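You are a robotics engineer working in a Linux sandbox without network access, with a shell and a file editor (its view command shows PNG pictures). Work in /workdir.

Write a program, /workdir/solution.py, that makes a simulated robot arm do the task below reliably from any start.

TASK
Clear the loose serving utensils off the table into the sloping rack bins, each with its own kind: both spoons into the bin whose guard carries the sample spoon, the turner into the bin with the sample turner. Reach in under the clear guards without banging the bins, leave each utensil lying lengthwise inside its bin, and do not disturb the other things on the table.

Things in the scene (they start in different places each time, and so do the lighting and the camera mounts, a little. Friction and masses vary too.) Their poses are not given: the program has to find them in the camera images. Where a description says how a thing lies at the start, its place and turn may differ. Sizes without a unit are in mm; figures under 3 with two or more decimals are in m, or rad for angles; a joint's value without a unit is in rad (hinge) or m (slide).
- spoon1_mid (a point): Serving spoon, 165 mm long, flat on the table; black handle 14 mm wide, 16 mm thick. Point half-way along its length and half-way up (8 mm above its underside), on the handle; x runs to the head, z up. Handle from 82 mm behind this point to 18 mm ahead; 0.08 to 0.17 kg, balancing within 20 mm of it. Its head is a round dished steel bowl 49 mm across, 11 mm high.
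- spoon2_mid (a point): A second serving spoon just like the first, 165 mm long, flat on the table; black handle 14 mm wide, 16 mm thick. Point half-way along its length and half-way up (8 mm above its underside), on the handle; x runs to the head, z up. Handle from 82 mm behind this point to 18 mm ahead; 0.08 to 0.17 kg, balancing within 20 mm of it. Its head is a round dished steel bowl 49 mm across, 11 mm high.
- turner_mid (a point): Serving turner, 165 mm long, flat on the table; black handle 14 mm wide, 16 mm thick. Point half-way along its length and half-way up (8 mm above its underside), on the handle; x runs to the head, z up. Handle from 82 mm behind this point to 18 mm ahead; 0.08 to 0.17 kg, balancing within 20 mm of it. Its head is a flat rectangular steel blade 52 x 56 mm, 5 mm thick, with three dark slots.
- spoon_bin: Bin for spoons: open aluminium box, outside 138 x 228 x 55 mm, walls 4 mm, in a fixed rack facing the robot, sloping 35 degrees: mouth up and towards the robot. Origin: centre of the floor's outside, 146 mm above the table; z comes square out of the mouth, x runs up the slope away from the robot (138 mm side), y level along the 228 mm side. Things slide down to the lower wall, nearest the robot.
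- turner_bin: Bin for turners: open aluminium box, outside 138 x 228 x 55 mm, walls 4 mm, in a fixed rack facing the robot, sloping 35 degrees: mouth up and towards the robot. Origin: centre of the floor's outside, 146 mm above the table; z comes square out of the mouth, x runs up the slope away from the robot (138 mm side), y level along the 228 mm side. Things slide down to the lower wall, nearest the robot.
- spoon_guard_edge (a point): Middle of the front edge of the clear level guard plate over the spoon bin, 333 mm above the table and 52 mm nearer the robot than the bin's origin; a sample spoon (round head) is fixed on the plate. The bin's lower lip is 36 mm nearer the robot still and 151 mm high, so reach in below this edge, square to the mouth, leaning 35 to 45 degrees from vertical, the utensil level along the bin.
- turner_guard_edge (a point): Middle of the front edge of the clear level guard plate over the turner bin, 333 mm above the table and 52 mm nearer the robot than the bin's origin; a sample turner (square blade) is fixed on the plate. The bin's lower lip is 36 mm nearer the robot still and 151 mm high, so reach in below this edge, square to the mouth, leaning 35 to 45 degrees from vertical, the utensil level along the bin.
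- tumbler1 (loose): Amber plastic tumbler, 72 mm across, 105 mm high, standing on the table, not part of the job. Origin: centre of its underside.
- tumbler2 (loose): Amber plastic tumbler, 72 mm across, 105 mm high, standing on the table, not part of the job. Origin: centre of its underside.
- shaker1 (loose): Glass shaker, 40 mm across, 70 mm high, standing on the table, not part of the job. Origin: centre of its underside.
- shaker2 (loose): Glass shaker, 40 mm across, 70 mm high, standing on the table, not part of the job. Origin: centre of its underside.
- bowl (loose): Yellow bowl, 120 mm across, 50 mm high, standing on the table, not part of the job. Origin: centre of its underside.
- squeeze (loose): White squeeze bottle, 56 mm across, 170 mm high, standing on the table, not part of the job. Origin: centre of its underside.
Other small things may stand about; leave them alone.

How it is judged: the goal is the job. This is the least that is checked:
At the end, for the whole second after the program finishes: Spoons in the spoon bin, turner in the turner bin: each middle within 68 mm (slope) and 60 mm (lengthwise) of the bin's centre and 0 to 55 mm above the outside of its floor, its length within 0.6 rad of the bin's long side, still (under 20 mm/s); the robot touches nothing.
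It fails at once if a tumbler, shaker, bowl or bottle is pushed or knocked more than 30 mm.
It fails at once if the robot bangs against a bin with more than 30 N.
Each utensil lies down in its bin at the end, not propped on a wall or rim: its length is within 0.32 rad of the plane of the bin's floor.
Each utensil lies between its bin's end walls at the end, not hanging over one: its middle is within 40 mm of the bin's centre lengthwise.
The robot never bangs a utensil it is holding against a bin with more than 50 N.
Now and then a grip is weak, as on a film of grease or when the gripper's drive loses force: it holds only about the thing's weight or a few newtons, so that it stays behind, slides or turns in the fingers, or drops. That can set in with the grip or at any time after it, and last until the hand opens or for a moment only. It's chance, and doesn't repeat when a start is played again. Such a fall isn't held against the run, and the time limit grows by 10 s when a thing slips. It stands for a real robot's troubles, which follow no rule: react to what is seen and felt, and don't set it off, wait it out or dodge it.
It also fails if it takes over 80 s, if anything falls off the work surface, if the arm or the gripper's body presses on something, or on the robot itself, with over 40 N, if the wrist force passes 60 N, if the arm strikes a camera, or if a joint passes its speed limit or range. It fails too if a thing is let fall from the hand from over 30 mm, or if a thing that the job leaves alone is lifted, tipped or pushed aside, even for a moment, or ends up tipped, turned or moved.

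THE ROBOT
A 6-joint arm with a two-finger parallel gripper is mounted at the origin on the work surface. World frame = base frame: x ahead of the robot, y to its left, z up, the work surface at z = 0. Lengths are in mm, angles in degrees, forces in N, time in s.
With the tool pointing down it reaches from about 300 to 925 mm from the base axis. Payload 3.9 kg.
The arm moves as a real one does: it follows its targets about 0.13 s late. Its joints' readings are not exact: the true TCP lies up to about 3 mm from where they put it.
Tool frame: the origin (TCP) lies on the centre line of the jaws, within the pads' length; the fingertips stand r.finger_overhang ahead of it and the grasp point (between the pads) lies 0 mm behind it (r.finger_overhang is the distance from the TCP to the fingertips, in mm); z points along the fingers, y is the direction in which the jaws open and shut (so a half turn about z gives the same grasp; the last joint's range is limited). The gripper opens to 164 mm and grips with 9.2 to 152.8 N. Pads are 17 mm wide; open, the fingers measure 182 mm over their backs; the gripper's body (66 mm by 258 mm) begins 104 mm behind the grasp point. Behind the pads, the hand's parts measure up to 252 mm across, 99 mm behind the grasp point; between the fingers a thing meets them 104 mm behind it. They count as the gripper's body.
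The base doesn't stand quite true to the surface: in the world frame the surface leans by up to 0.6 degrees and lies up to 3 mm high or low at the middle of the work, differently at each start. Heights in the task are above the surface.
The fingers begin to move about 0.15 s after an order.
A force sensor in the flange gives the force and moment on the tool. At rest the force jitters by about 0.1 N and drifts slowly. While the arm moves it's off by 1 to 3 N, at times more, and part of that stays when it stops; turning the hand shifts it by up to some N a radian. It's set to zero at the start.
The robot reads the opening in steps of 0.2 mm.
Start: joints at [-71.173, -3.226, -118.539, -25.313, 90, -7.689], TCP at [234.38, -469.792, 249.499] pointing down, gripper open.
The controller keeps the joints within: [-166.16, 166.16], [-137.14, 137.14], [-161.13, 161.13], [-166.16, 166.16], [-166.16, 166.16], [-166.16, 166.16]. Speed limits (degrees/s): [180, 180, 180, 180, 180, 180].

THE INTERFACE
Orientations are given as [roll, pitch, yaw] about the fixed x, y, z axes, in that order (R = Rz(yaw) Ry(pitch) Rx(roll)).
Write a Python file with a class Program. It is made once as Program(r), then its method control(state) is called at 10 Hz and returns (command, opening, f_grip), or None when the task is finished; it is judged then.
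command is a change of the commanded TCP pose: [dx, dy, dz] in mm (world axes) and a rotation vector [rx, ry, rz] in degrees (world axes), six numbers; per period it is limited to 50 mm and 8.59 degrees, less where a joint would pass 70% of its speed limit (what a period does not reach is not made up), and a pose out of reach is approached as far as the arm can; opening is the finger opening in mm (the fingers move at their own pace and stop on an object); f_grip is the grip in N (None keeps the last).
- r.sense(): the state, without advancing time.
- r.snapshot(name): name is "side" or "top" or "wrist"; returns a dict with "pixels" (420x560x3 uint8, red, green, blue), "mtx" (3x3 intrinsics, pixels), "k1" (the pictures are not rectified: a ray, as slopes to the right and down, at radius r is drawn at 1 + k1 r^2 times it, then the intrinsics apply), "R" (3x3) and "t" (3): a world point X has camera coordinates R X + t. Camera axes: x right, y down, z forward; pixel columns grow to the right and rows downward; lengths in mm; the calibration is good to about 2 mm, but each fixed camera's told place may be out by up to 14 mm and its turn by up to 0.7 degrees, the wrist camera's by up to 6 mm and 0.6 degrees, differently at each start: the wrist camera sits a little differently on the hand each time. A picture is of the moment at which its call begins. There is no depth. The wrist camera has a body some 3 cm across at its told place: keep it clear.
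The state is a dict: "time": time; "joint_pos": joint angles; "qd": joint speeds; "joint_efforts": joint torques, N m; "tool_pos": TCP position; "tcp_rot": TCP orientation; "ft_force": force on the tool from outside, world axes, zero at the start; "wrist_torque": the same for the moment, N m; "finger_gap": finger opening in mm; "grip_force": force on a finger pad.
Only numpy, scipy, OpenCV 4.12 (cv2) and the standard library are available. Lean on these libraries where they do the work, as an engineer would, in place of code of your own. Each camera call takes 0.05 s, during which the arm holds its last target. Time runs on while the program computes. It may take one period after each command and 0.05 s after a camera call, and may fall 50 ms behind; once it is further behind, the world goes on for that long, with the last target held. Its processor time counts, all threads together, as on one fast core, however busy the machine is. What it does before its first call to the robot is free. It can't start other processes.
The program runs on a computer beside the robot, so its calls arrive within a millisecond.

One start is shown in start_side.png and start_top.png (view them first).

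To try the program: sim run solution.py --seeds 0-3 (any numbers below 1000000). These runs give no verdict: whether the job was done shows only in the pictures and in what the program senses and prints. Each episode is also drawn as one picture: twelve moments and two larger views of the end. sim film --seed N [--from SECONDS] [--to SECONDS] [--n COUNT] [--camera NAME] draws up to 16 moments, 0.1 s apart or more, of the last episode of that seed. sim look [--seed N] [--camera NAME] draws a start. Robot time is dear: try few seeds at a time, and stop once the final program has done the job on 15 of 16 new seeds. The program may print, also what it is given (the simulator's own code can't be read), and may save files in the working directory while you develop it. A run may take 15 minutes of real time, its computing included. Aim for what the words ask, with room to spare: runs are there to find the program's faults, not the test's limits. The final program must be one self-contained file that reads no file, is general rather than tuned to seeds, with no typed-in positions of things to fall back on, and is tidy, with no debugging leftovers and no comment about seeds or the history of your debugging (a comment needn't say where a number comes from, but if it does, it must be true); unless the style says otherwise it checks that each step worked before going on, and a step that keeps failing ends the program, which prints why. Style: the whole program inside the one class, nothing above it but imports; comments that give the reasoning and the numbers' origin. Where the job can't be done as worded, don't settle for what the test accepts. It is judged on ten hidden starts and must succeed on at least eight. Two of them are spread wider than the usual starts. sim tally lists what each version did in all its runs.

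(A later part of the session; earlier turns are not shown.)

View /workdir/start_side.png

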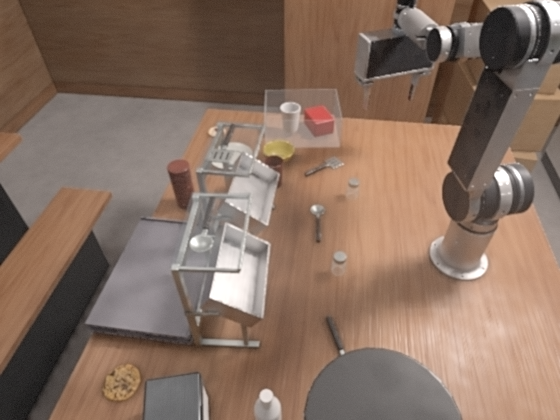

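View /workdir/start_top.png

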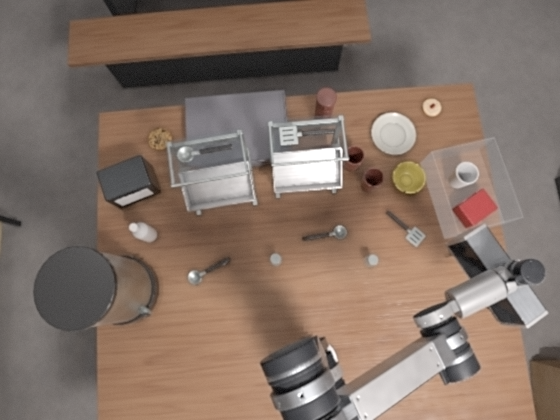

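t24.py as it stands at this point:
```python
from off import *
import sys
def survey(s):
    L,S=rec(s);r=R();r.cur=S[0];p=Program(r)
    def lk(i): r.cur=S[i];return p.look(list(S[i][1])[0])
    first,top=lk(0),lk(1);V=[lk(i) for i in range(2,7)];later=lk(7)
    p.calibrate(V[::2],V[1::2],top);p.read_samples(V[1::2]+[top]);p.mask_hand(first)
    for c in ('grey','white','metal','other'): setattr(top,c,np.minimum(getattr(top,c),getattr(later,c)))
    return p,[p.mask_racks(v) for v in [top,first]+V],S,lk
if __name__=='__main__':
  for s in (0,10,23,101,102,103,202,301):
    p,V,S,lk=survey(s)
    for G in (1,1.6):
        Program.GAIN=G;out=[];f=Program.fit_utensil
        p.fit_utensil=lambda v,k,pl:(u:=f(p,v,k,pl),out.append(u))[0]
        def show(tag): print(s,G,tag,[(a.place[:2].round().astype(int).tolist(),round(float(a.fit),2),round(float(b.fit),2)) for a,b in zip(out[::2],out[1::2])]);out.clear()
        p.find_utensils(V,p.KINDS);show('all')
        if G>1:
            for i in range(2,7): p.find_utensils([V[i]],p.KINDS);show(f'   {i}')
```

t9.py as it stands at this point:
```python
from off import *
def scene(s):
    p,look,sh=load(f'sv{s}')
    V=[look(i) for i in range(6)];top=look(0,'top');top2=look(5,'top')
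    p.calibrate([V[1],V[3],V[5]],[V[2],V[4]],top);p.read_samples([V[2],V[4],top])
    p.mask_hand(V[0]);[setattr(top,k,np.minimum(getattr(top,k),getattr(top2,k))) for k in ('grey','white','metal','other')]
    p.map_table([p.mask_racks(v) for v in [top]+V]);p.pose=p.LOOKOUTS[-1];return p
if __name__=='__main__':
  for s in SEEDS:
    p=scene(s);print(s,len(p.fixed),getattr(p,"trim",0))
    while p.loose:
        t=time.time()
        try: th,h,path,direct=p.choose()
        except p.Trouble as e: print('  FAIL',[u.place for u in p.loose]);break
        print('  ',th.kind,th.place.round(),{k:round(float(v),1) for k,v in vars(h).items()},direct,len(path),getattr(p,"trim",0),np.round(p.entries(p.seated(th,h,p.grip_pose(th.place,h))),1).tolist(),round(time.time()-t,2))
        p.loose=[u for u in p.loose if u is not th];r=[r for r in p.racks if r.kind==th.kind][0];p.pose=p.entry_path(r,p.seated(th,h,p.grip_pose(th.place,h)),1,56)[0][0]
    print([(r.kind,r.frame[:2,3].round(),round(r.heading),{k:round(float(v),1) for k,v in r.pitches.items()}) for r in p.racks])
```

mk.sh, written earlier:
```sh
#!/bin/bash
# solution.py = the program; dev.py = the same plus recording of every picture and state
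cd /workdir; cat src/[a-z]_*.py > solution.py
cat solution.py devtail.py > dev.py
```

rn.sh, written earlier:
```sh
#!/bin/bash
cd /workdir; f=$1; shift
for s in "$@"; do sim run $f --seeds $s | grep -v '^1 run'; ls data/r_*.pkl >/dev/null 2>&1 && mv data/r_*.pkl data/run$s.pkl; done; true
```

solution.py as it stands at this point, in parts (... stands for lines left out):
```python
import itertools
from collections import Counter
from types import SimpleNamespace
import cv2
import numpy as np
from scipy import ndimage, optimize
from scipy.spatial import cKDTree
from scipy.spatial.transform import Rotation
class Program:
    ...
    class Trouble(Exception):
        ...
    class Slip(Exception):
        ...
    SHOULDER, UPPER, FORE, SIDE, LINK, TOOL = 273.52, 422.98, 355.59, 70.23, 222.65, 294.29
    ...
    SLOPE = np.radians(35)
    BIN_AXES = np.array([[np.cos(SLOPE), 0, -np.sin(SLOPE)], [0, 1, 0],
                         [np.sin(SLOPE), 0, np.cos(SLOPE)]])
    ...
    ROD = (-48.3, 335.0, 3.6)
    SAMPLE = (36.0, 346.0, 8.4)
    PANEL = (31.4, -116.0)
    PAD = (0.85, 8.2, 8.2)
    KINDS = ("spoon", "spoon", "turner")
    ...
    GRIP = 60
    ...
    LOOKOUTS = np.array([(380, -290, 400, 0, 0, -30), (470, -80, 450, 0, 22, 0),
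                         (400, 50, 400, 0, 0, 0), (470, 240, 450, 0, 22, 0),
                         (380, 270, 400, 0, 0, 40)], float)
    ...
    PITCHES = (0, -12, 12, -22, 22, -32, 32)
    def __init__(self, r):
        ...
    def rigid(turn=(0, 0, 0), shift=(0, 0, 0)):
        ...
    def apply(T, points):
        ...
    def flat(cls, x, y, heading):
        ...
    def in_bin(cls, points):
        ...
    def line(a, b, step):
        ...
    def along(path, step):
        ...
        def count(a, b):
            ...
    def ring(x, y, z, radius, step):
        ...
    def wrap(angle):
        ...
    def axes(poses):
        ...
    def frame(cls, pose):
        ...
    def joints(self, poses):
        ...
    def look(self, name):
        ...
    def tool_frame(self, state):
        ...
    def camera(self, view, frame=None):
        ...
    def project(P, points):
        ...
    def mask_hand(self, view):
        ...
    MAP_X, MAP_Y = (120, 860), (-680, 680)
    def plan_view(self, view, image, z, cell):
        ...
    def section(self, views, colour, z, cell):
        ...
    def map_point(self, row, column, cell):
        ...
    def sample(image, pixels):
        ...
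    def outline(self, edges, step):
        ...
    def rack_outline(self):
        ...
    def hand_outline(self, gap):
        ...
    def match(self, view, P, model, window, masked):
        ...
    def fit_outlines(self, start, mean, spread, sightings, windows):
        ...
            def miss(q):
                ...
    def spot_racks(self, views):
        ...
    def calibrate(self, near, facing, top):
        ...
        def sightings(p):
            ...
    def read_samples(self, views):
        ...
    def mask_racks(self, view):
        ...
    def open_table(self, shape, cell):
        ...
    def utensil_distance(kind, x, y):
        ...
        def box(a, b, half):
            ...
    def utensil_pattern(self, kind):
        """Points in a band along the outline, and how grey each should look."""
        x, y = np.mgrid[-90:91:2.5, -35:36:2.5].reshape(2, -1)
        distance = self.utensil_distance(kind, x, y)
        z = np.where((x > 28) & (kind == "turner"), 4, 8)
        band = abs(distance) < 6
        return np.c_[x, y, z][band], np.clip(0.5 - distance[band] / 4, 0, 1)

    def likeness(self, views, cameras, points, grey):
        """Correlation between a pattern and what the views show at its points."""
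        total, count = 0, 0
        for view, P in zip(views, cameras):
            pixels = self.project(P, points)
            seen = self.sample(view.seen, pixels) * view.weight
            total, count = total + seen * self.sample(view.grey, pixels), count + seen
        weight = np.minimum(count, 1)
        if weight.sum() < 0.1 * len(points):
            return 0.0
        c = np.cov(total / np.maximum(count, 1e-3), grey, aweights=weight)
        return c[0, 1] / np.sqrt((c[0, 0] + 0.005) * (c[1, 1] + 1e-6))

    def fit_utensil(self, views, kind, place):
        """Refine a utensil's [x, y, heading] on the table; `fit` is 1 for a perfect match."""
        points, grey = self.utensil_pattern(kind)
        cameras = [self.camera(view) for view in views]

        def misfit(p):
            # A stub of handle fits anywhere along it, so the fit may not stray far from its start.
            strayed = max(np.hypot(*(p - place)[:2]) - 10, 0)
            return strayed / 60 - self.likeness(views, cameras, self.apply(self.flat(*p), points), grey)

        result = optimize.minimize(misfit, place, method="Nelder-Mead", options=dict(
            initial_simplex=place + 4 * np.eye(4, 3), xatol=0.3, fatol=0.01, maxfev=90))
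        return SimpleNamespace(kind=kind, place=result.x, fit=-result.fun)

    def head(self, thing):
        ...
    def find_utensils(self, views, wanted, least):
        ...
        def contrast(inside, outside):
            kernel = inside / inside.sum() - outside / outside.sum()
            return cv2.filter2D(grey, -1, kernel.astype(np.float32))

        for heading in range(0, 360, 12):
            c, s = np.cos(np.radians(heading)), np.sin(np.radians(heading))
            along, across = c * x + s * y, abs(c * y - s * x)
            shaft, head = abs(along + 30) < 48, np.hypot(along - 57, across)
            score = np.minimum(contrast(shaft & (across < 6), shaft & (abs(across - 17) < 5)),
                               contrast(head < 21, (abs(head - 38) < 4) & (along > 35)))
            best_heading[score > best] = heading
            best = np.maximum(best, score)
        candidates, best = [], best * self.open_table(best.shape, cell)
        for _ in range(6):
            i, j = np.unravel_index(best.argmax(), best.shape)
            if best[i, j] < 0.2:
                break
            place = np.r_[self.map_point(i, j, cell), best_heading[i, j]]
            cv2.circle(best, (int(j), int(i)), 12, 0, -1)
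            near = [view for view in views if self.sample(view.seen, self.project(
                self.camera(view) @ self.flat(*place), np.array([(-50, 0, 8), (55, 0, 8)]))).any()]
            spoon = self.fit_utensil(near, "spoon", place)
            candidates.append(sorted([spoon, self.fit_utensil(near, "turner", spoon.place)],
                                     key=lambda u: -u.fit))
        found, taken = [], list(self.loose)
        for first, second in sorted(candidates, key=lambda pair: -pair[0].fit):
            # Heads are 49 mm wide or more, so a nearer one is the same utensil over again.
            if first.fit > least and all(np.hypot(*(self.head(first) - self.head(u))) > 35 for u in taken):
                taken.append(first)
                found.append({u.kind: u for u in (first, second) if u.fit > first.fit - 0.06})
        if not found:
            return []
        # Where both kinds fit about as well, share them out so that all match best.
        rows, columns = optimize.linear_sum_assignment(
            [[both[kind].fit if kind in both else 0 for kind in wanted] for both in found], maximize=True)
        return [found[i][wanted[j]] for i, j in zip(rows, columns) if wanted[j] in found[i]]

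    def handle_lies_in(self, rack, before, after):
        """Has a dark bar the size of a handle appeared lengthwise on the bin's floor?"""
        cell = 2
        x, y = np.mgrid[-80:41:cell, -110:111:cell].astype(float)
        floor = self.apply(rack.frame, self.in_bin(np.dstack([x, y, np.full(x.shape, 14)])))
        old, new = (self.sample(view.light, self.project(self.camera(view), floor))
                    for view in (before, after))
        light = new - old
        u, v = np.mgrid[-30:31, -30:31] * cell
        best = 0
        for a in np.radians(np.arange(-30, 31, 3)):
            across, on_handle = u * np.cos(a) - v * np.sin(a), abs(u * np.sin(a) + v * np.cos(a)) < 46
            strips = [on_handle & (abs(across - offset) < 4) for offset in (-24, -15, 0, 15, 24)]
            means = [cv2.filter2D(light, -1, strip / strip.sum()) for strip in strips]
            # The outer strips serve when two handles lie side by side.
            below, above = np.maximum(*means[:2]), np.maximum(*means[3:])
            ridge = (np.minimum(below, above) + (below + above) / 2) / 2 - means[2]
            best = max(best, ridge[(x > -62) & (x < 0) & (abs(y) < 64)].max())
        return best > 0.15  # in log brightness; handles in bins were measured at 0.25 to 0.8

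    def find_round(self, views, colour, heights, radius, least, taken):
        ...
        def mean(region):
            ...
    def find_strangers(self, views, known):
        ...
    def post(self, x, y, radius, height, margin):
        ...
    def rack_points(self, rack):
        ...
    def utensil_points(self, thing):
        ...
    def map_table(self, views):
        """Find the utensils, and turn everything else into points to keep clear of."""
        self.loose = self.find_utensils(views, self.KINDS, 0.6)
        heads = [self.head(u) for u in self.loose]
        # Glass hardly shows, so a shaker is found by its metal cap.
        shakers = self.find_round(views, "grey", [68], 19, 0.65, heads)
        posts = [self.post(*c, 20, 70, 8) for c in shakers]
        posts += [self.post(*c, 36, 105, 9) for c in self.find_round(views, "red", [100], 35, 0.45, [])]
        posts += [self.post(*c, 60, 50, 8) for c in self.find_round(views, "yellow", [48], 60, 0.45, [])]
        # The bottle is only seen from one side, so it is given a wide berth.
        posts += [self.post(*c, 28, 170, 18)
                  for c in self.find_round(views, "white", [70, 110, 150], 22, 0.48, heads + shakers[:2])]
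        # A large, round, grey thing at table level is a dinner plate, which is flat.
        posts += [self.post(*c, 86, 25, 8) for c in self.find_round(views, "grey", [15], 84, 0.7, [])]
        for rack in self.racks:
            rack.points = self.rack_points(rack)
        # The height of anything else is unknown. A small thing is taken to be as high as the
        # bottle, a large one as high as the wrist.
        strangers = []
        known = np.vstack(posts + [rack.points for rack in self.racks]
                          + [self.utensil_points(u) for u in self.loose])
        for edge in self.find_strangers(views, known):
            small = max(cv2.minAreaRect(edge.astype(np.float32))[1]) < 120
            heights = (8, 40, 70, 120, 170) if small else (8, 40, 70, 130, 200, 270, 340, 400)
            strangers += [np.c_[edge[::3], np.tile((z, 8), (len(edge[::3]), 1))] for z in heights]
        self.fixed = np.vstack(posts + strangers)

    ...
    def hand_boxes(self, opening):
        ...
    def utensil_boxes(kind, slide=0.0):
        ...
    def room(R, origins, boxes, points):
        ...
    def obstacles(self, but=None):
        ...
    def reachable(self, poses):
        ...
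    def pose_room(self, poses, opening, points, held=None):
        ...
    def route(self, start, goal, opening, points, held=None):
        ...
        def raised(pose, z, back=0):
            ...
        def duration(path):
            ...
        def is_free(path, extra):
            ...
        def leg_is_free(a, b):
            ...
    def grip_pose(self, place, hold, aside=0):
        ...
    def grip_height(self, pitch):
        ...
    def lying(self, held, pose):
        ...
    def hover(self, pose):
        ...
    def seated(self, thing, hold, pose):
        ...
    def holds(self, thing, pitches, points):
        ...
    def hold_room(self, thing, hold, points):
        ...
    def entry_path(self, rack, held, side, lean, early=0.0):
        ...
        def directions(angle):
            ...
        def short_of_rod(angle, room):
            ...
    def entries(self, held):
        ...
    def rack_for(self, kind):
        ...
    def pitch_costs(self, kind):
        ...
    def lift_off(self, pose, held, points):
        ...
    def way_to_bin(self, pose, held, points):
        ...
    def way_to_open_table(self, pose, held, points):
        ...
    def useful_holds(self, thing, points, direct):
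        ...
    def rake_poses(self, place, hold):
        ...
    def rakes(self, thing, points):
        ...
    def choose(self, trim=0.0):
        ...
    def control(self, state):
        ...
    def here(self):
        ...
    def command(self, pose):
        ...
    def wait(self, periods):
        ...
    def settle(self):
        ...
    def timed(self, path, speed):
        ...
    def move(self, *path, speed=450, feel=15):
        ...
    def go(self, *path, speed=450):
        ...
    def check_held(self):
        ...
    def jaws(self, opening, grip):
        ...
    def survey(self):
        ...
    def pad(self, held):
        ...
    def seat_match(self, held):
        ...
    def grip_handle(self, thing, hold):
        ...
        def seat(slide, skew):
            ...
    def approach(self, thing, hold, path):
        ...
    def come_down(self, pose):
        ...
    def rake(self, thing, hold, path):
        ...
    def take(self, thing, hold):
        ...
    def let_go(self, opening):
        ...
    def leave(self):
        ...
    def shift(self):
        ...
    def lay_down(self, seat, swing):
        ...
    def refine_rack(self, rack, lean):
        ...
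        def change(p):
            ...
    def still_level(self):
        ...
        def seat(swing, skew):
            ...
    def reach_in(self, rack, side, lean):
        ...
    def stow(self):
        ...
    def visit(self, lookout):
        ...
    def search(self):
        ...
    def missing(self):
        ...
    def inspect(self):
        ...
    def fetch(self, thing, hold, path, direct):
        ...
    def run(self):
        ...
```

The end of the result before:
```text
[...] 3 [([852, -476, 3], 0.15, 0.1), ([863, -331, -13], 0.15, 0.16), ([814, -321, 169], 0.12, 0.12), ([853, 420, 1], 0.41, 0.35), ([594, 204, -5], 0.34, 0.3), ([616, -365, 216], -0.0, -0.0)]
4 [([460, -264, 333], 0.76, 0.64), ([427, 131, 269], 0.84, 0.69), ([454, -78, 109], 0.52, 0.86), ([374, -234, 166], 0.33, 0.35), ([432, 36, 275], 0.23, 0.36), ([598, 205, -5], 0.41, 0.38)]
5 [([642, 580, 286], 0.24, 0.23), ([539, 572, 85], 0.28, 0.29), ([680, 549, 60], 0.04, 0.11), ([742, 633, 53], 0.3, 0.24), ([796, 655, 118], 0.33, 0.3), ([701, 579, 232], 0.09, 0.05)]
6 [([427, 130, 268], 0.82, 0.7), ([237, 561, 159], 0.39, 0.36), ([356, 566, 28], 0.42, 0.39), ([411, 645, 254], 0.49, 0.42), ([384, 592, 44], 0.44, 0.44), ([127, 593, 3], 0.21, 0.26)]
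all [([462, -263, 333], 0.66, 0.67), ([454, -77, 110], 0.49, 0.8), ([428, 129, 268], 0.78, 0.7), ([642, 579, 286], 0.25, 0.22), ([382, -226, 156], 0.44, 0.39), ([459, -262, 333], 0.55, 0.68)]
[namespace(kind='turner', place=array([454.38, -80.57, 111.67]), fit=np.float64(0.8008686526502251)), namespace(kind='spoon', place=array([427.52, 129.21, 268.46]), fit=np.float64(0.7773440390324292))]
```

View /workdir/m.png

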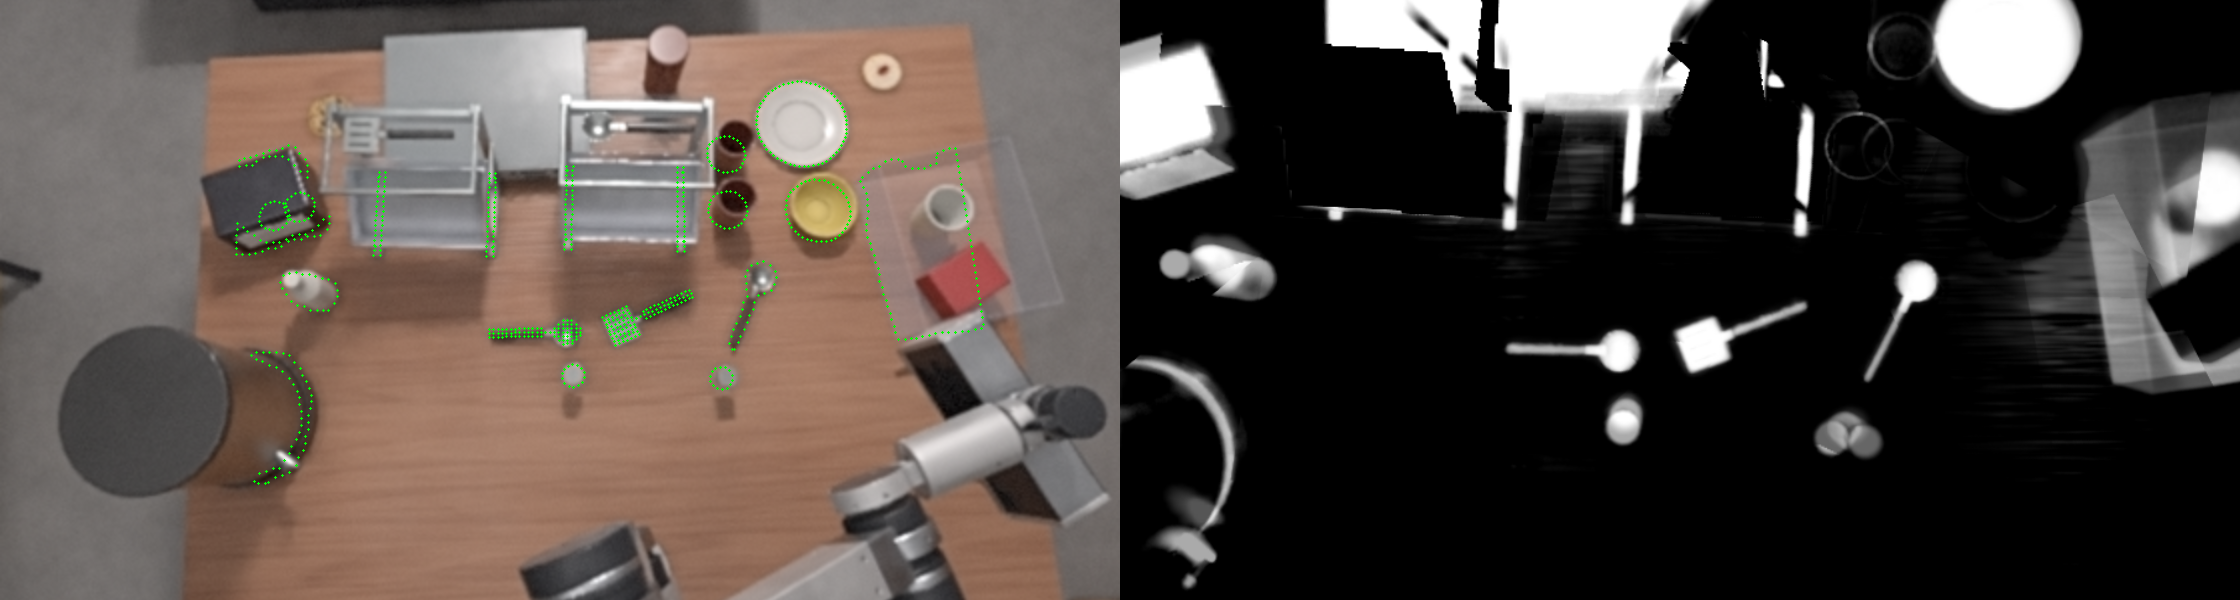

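```bash
cd /workdir && cat > t30.py <<'E'
from t24 import *
import t9
def corner(p,views,place):
    pts=p.apply(p.flat(*place),[(35,-23,5),(35,23,5),(78,-23,5),(78,23,5),(50,-12,8),(50,12,8),(66,-12,8),(66,12,8)])
    t=c=0
    for v in views:
        px=p.project(p.camera(v),pts);s=p.sample(v.seen,px)*v.weight;t=t+s*p.sample(v.grey,px);c=c+s
    g=t/np.maximum(c,1e-3);w=np.minimum(c,1)
    return round(float((g[:4]@w[:4]/max(w[:4].sum(),.01))/max(g[4:]@w[4:]/max(w[4:].sum(),.01),.3)),2)
def scenes():
    for s in (0,10,23,101,102,103,202,301,509,611,705):
        p,V,S,lk=survey(s);yield s,p,V
    for s in (1,5,7,15,18):
        p,look,sh=load(f'sv{s}');V=[look(i) for i in range(6)];top=look(0,'top');p.calibrate([V[1],V[3],V[5]],[V[2],V[4]],top);yield s,p,[p.mask_racks(v) for v in [top]+V]
if __name__=='__main__':
  for s,p,V in scenes():
    U=p.find_utensils(V[2:],p.KINDS,.6);o=[]
    for u in U:
        t=p.fit_utensil(V[2:],'turner',u.place);sp=p.fit_utensil(V[2:],'spoon',u.place)
        one=[corner(p,[v],p.fit_utensil([v],'turner',u.place).place) for v in V[2:] if p.sample(v.seen,p.project(p.camera(v)@p.flat(*u.place),np.array([(57,0,8.)])))[0]>.9]
        o.append((u.kind[0],round(float(sp.fit),2),round(float(t.fit),2),corner(p,V[2:],t.place),one))
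    print(s,o)
E
python3 t30.py
```

```text
0 [('t', 0.71, 0.86, 0.85, [1.0, 0.67, 1.05, 0.41]), ('s', 0.83, 0.69, 0.0, [0.0, 0.0]), ('s', 0.81, 0.68, 0.0, [0.0, 0.0])]
10 [('s', 0.9, 0.73, 0.0, [0.0, 0.0]), ('s', 0.87, 0.72, 0.0, [0.0, 0.0, 0.0, 0.0, 0.0]), ('t', 0.56, 0.86, 0.99, [1.0, 1.0])]
23 [('s', 0.86, 0.72, 0.0, [0.0, 0.0]), ('s', 0.87, 0.72, 0.0, [0.0, 0.0, 0.0, 0.0]), ('t', 0.59, 0.85, 0.97, [1.0, 1.0, 0.75, 0.69])]
101 [('s', 0.89, 0.73, 0.0, [0.0, 0.0, 0.0, 0.0, 0.0]), ('s', 0.87, 0.73, 0.04, [0.0, 0.05, 0.0, 0.1]), ('t', 0.54, 0.83, 1.0, [0.99, 1.0])]
102 [('t', 0.57, 0.87, 0.98, [0.97, 1.0]), ('s', 0.86, 0.68, 0.0, [0.0]), ('s', 0.83, 0.68, 0.0, [0.0, 0.0])]
103 [('s', 0.89, 0.69, 0.0, [0.12, 0.0, 0.0]), ('s', 0.83, 0.69, 0.0, [0.0, 0.0]), ('t', 0.49, 0.83, 0.91, [0.92, 0.91])]
202 [('s', 0.93, 0.72, 0.0, [0.0, 0.0]), ('s', 0.87, 0.69, 0.0, [0.0, 0.0]), ('t', 0.55, 0.82, 1.0, [1.0, 1.0])]
301 [('s', 0.82, 0.69, 0.03, [0.0, 0.05]), ('t', 0.37, 0.74, 0.94, [0.96, 0.93]), ('s', 0.79, 0.69, 0.02, [0.0, 0.0, 0.3])]
509 [('t', 0.63, 0.9, 0.99, [1.0, 1.0, 1.0]), ('s', 0.89, 0.72, 0.0, [0.0, 0.0]), ('s', 0.89, 0.75, 0.02, [0.0, 0.0, 0.02, 0.04])]
611 [('s', 0.86, 0.69, 0.05, [0.11, 0.0]), ('t', 0.51, 0.83, 1.0, [1.0, 1.0]), ('s', 0.81, 0.71, 0.09, [0.23, 0.0])]
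705 [('s', 0.84, 0.7, 0.0, [0.0, 0.0]), ('t', 0.53, 0.84, 0.96, [0.97, 0.97]), ('s', 0.77, 0.65, 0.0, [0.0, 0.0, 0.07])]
1 [('s', 0.87, 0.71, 0.01, [0.02, 0.0]), ('t', 0.48, 0.79, 1.0, [1.0, 0.99]), ('s', 0.85, 0.7, 0.0, [0.0, 0.0, 0.0, 0.0])]
5 [('s', 0.88, 0.7, 0.0, [0.0, 0.0]), ('t', 0.56, 0.83, 1.0, [1.0, 1.0]), ('s', 0.8, 0.68, 0.12, [0.24, 0.01])]
7 [('s', 0.92, 0.73, 0.0, [0.0, 0.0]), ('t', 0.62, 0.91, 0.99, [1.0, 0.99]), ('s', 0.9, 0.7, 0.01, [0.02, 0.0])]
15 [('s', 0.89, 0.71, 0.0, [0.0, 0.0]), ('s', 0.84, 0.71, 0.01, [0.0, 0.01, 0.0, 0.05, 0.01]), ('t', 0.4, 0.74, 0.99, [0.99, 1.0])]
18 [('t', 0.59, 0.88, 0.97, [0.97, 1.0, 0.99, 1.0]), ('s', 0.88, 0.72, 0.0, [0.0, 0.01, 0.0, 0.0]), ('s', 0.87, 0.71, 0.0, [0.0, 0.0, 0.0])]
```

```bash
cd /workdir && python3 - <<'E'
def edit(f,*pairs):
    s=open(f).read()
    for a,b in pairs:
        assert s.count(a)==1,(f,a,s.count(a))
        s=s.replace(a,b)
    open(f,'w').write(s)
f='src/d_find.py';s=open(f).read()
a=s.index('            spoon = self.fit_utensil(near, "spoon", place)');b=s.index("    def handle_lies_in")
s=s[:a]+'''            spoon = self.fit_utensil(near, "spoon", place)
            turner = self.fit_utensil(near, "turner", spoon.place)
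            candidates.append(turner if self.has_corners(near, turner.place) else spoon)
        found, left = [], Counter(wanted)
        for thing in sorted(candidates, key=lambda u: -u.fit):
            # Heads are 49 mm wide or more, so a nearer one is the same utensil over again.
            new = all(np.hypot(*(self.head(thing) - self.head(u))) > 35 for u in self.loose + found)
            if new and thing.fit > least and left[thing.kind]:
                left[thing.kind] -= 1
                found.append(thing)
        return found

    def has_corners(self, views, place):
        """Is the head a square blade? Its corners lie 7 mm outside a spoon's bowl. Against the
        head's middle they were measured to be about 0.9 as grey, and for a spoon about 0.1."""
        corners, middle = itertools.product((35, 78), (-23, 23), (5,)), itertools.product((50, 66), (-12, 12), (8,))
        points = self.apply(self.flat(*place), [*corners, *middle])
        grey, weight = self.greyness(views, [self.camera(view) for view in views], points)
        outer, inner = (np.average(grey[part], weights=weight[part] + 1e-6) for part in (np.s_[:4], np.s_[4:]))
        return outer > 0.4 * max(inner, 0.3)

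'''+s[b:]
a=s.index('    def likeness(');b=s.index("    def fit_utensil")
s=s[:a]+'''    def greyness(self, views, cameras, points):
        """How grey the views show each point to be, and how well they see it (0 to 1)."""
        total = count = np.zeros(len(points))
        for view, P in zip(views, cameras):
            pixels = self.project(P, points)
            seen = self.sample(view.seen, pixels) * view.weight
            total, count = total + seen * self.sample(view.grey, pixels), count + seen
        return total / np.maximum(count, 1e-3), np.minimum(count, 1)

    def likeness(self, views, cameras, points, grey):
        """Correlation between a pattern and what the views show at its points."""
        shown, weight = self.greyness(views, cameras, points)
        if weight.sum() < 0.1 * len(points):
            return 0.0
        c = np.cov(shown, grey, aweights=weight)
        return c[0, 1] / np.sqrt((c[0, 0] + 0.005) * (c[1, 1] + 1e-6))

'''+s[b:]
open(f,'w').write(s)
edit(f,
('''        corners, middle = itertools.product((35, 78), (-23, 23), (5,)), itertools.product((50, 66), (-12, 12), (8,))
''','''        corners = itertools.product((35, 78), (-23, 23), (5,))
        middle = itertools.product((50, 66), (-12, 12), (8,))
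'''),
('''        """Find the utensils, and turn everything else into points to keep clear of."""
        self.loose = self.find_utensils(views, self.KINDS, 0.6)
''','''        """Find the utensils, and turn everything else into points to keep clear of. The first
        two views, from above and from the start, are coarse; they only fill in for the lookouts."""
        self.loose = self.find_utensils(views[2:], self.KINDS, 0.6)
        if self.missing():
            self.loose += self.find_utensils(views, self.missing(), 0.55)
'''))
E
./mk.sh; awk 'length>112{print FNR": "length}' solution.py; cat > t31.py <<'E'
from t30 import *
for s,p,V in scenes():
    p.map_table(V);L=p.loose;bad=[];hits=[]
    for k in range(3):
        p.loose=L[:k]+L[k+1:];n=0
        for v in V[2:]:
            for u in p.find_utensils([v],p.KINDS,.72):
                if u.kind!=L[k].kind or np.hypot(*(u.place-L[k].place)[:2])>8: bad.append(u)
                else: n+=1
        hits.append(n)
    print(s,[(u.kind[0],*u.place.round().astype(int).tolist(),round(float(u.fit),2)) for u in L],hits,bad)
E
python3 t31.py
```

```text
0 [('t', 595, -322, 41, 0.86), ('s', 471, 329, 102, 0.83), ('s', 451, 53, 102, 0.81)] [3, 2, 3] []
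10 [('s', 491, 219, 231, 0.9), ('s', 523, 28, 87, 0.87), ('t', 450, -227, 284, 0.86)] [2, 5, 2] []
23 [('s', 395, 186, 229, 0.86), ('s', 503, -161, 92, 0.86), ('t', 561, -348, 77, 0.85)] [2, 4, 3] []
101 [('s', 515, 169, 314, 0.89), ('s', 458, 79, 301, 0.87), ('t', 531, -261, 159, 0.83)] [4, 2, 4] []
102 [('t', 448, 341, 132, 0.87), ('s', 349, -417, 264, 0.86), ('s', 494, -122, 290, 0.83)] [2, 1, 2] []
103 [('s', 504, 193, 250, 0.9), ('s', 350, -360, 79, 0.83), ('t', 459, -166, 144, 0.83)] [3, 2, 2] []
202 [('s', 425, -355, 211, 0.93), ('s', 487, -99, 124, 0.87), ('t', 474, 278, 126, 0.82)] [2, 2, 2] []
301 [('s', 494, -252, 171, 0.82), ('t', 390, 316, -7, 0.74), ('s', 421, -33, 51, 0.73)] [1, 1, 2] []
509 [('t', 516, 64, 252, 0.9), ('s', 370, 291, 92, 0.89), ('s', 496, -246, 50, 0.89)] [4, 2, 2] []
611 [('s', 393, 261, 296, 0.86), ('t', 389, -395, 78, 0.83), ('s', 489, -94, 119, 0.81)] [2, 2, 2] []
705 [('s', 427, 130, 269, 0.84), ('t', 454, -81, 111, 0.84), ('s', 460, -263, 333, 0.77)] [2, 2, 2] []
1 [('s', 410, 172, 67, 0.87), ('t', 478, -55, 147, 0.79), ('s', 515, -277, 12, 0.79)] [2, 2, 2] []
5 [('s', 424, -279, 328, 0.88), ('t', 478, -128, 152, 0.83), ('s', 401, 358, 118, 0.79)] [2, 2, 2] []
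7 [('s', 379, -241, 122, 0.92), ('t', 372, 276, 289, 0.91), ('s', 553, -165, 169, 0.9)] [2, 2, 3] []
15 [('s', 481, -213, 239, 0.89), ('s', 520, 23, 93, 0.76), ('t', 331, 293, 293, 0.74)] [2, 3, 1] []
18 [('t', 487, 275, 63, 0.88), ('s', 476, -20, 83, 0.88), ('s', 484, -378, 17, 0.87)] [3, 4, 2] []
```

```bash
cd /workdir && cat dev.py > sw.py; cat >> sw.py <<'E'
_Dev = Program
class Program(_Dev):
    def choose(s, trim=0.0): raise s.Trouble('survey only')
E
./rn.sh sw.py $(seq 801 820) | grep -E "Stopped|stopped|rror" | sort | uniq -c; cat > t32.py <<'E'
from t24 import *
from multiprocessing import Pool
def one(s):
    p,V,S,lk=survey(s);f=p.post;po=[];p.post=lambda *a:(po.append(int(a[2])),f(*a))[1];p.map_table(V);p.pose=p.LOOKOUTS[-1]
    top=V[0];im=cv2.resize(cv2.remap(S[1][1]['top']['pixels'],p.lens['top'],None,2)[...,::-1],None,fx=1.25,fy=1.25)
    P=p.obstacles();P=P[P[:,2]<20]
    for q in p.project(p.camera(top),P[:,:3]): cv2.circle(im,tuple((q*1.25).astype(int).tolist()),1,(0,255,0),-1)
    for u in p.loose: cv2.putText(im,u.kind[0],tuple((p.project(p.camera(top),np.r_[u.place[:2],0])*1.25).astype(int).tolist()),0,.8,(0,0,255),2)
    im=im[100:450].copy();cv2.putText(im,f'{s} {p.racks[1].kind[0]} {p.racks[0].kind[0]}',(5,25),0,.8,(0,0,255),2)
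    head=f"{s} {[(u.kind[0],round(float(u.fit),2)) for u in p.loose]} {po} {[r.frame[:2,3].round().tolist() for r in p.racks]}"
    p.fetch=lambda *a:a;p.rake=lambda *a:(*a,None);o=[];t=time.time()
    for _ in range(7):
        if not p.loose: break
        try: th,h,path,direct=p.choose()
        except p.Trouble: o.append('FAIL');break
        if direct is None: p.pose=p.rake_poses(th.place,h)[-1];th.place=th.place+h.stroke[:3];o.append('rake');continue
        pose=p.grip_pose(th.place,h);held=p.seated(th,h,pose);p.loose=[u for u in p.loose if u is not th]
        if direct:
            side,lean,path=p.way_to_bin(pose,held,p.obstacles());p.pose=path[-1];o.append((round(p.trim),int(h.pitch),lean,round(float(p.entry_path(p.rack_for(th.kind),held,side,lean)[1]),1)))
        else:
            w=p.way_to_open_table(pose,held,p.obstacles());p.loose.append(N(kind=th.kind,place=p.lying(held,w[1])));p.pose=p.hover(w[1]);o.append('shift')
    return head+f"\n      {o} {time.time()-t:.1f}",im
if __name__=='__main__':
    with Pool(4) as P: res=P.map(one,range(801,821))
    for r in res: print(r[0])
    ims=[r[1] for r in res]+[0*res[0][1]]
    cv2.imwrite('m.png',np.vstack([np.hstack(ims[i:i+3]) for i in range(0,12,3)]));cv2.imwrite('m2.png',np.vstack([np.hstack(ims[i:i+3]) for i in range(12,21,3)]))
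E
OMP_NUM_THREADS=1 OPENBLAS_NUM_THREADS=1 python3 t32.py
```

View /workdir/m.png

View /workdir/m2.png

```text
     20     Stopped: survey only.
801 [('s', 0.87), ('s', 0.8), ('t', 0.78)] [20, 20, 20, 20, 36, 36, 60, 28, 28, 86] [[626.0, -34.0], [660.0, 287.0]]
      [(0, 22, 58, 10.2), (0, -22, 58, 10.2), (0, -12, 56.5, 9.3)] 0.6
802 [('s', 0.88), ('s', 0.85), ('t', 0.84)] [20, 20, 36, 36, 36, 60, 28, 86] [[662.0, -30.0], [655.0, 275.0]]
      [(0, 0, 58, 10.2), (0, 0, 58, 10.2), (0, 12, 55, 8.1)] 0.7
803 [('s', 0.85), ('t', 0.81), ('s', 0.8)] [20, 20, 36, 36, 60, 28, 28, 86] [[644.0, -25.0], [649.0, 270.0]]
      [(0, 0, 58, 10.2), (0, -22, 58, 10.2), (0, 22, 58, 10.2)] 0.5
804 [('s', 0.89), ('t', 0.88), ('s', 0.87)] [20, 20, 36, 36, 60, 28, 86] [[659.0, -16.0], [644.0, 274.0]]
      [(0, 0, 58, 10.2), (0, 0, 58, 10.2), (0, 12, 58, 10.2)] 0.9
805 [('s', 0.9), ('t', 0.89), ('s', 0.89)] [20, 20, 36, 36, 60, 28, 28, 86] [[558.0, -134.0], [632.0, 275.0]]
      [(0, 0, 58, 10.2), (0, -32, 58, 7.6), 'FAIL'] 13.1
806 [('s', 0.9), ('s', 0.88), ('t', 0.8)] [20, 20, 20, 36, 36, 60, 28, 28, 86] [[642.0, -41.0], [649.0, 282.0]]
      [(0, 0, 58, 10.2), (0, 0, 58, 10.2), (0, -22, 58, 10.2)] 0.7
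807 [('t', 0.82), ('s', 0.78), ('s', 0.74)] [20, 20, 36, 36, 60, 86] [[653.0, -8.0], [646.0, 309.0]]
      [(0, -12, 55, 8.1), (0, 12, 56.5, 9.3), 'FAIL'] 22.8
808 [('s', 0.91), ('t', 0.89), ('s', 0.83)] [20, 20, 36, 36, 60, 28] [[645.0, -31.0], [637.0, 274.0]]
      [(0, 0, 58, 10.2), (0, 0, 58, 10.2), (0, 22, 58, 10.2)] 0.6
809 [('s', 0.89), ('s', 0.86), ('t', 0.84)] [20, 20, 36, 36, 60, 28, 86] [[651.0, -8.0], [623.0, 304.0]]
      [(0, 12, 56.5, 9.3), (0, -22, 56.5, 8.2), (0, -22, 55, 6.3)] 0.8
810 [('s', 0.87), ('t', 0.82), ('s', 0.82)] [20, 20, 20, 20, 36, 36, 36, 60, 28, 86] [[640.0, -34.0], [647.0, 277.0]]
      [(0, 0, 58, 10.2), (0, -22, 56.5, 8.2), (0, -22, 56.5, 8.2)] 0.8
811 [('t', 0.87), ('s', 0.85), ('s', 0.83)] [20, 20, 36, 36, 60, 28, 86] [[654.0, -18.0], [645.0, 261.0]]
      [(0, 12, 56.5, 9.3), (0, -12, 58, 10.2), (0, -12, 58, 10.2)] 0.7
812 [('s', 0.83), ('t', 0.76), ('s', 0.69)] [20, 20, 36, 36, 60, 86] [[647.0, -32.0], [640.0, 268.0]]
      [(0, 22, 58, 10.2), (0, 0, 58, 10.2), 'rake', 'shift', (0, 22, 58, 10.2)] 6.2
813 [('s', 0.87), ('t', 0.82), ('s', 0.73)] [20, 20, 20, 36, 36, 36, 60, 28, 28, 86] [[634.0, -24.0], [658.0, 266.0]]
      [(0, 0, 58, 10.2), (0, 22, 56.5, 8.2), (0, -22, 56.5, 8.2)] 0.8
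814 [('t', 0.81), ('s', 0.72), ('s', 0.69)] [20, 20, 20, 36, 36, 60, 28, 86] [[628.0, -45.0], [653.0, 302.0]]
      [(0, -22, 58, 10.2), (0, -22, 55, 6.3), 'shift', (0, 22, 58, 10.2)] 3.0
815 [('s', 0.84), ('t', 0.84), ('s', 0.73)] [20, 20, 36, 60, 28, 28] [[650.0, -2.0], [659.0, 288.0]]
      [(0, 0, 58, 10.2), (0, 22, 56.5, 8.2), (0, -32, 58, 7.6)] 0.8
816 [('s', 0.82), ('t', 0.81), ('s', 0.81)] [20, 20, 36, 36, 60, 28, 28, 86] [[653.0, -23.0], [648.0, 272.0]]
      [(0, 0, 58, 10.2), (0, 0, 58, 10.2), (0, -22, 56.5, 8.2)] 0.6
817 [('s', 0.9), ('t', 0.9), ('s', 0.83)] [20, 20, 36, 36, 36, 60, 28, 86] [[624.0, -12.0], [649.0, 296.0]]
      [(0, 32, 58, 7.6), (0, 22, 58, 10.2), 'shift', (0, 22, 58, 10.2)] 1.3
818 [('s', 0.87), ('s', 0.87), ('t', 0.82)] [20, 20, 36, 36, 60, 28, 86] [[624.0, -42.0], [645.0, 300.0]]
      [(0, -12, 58, 10.2), (0, 22, 58, 10.2), (0, -22, 55, 6.3)] 0.7
819 [('t', 0.83), ('s', 0.79), ('s', 0.78)] [20, 20, 36, 36, 60, 86] [[634.0, -18.0], [655.0, 263.0]]
      [(0, 0, 58, 10.2), (0, 0, 58, 10.2), (0, -22, 56.5, 8.2)] 0.9
820 [('t', 0.86), ('s', 0.82), ('s', 0.63)] [20, 20, 36, 36, 60, 28, 86] [[656.0, -16.0], [644.0, 267.0]]
      [(0, 0, 58, 10.2), (0, -32, 58, 7.6), 'shift', (0, -22, 56.5, 8.2)] 1.6
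```

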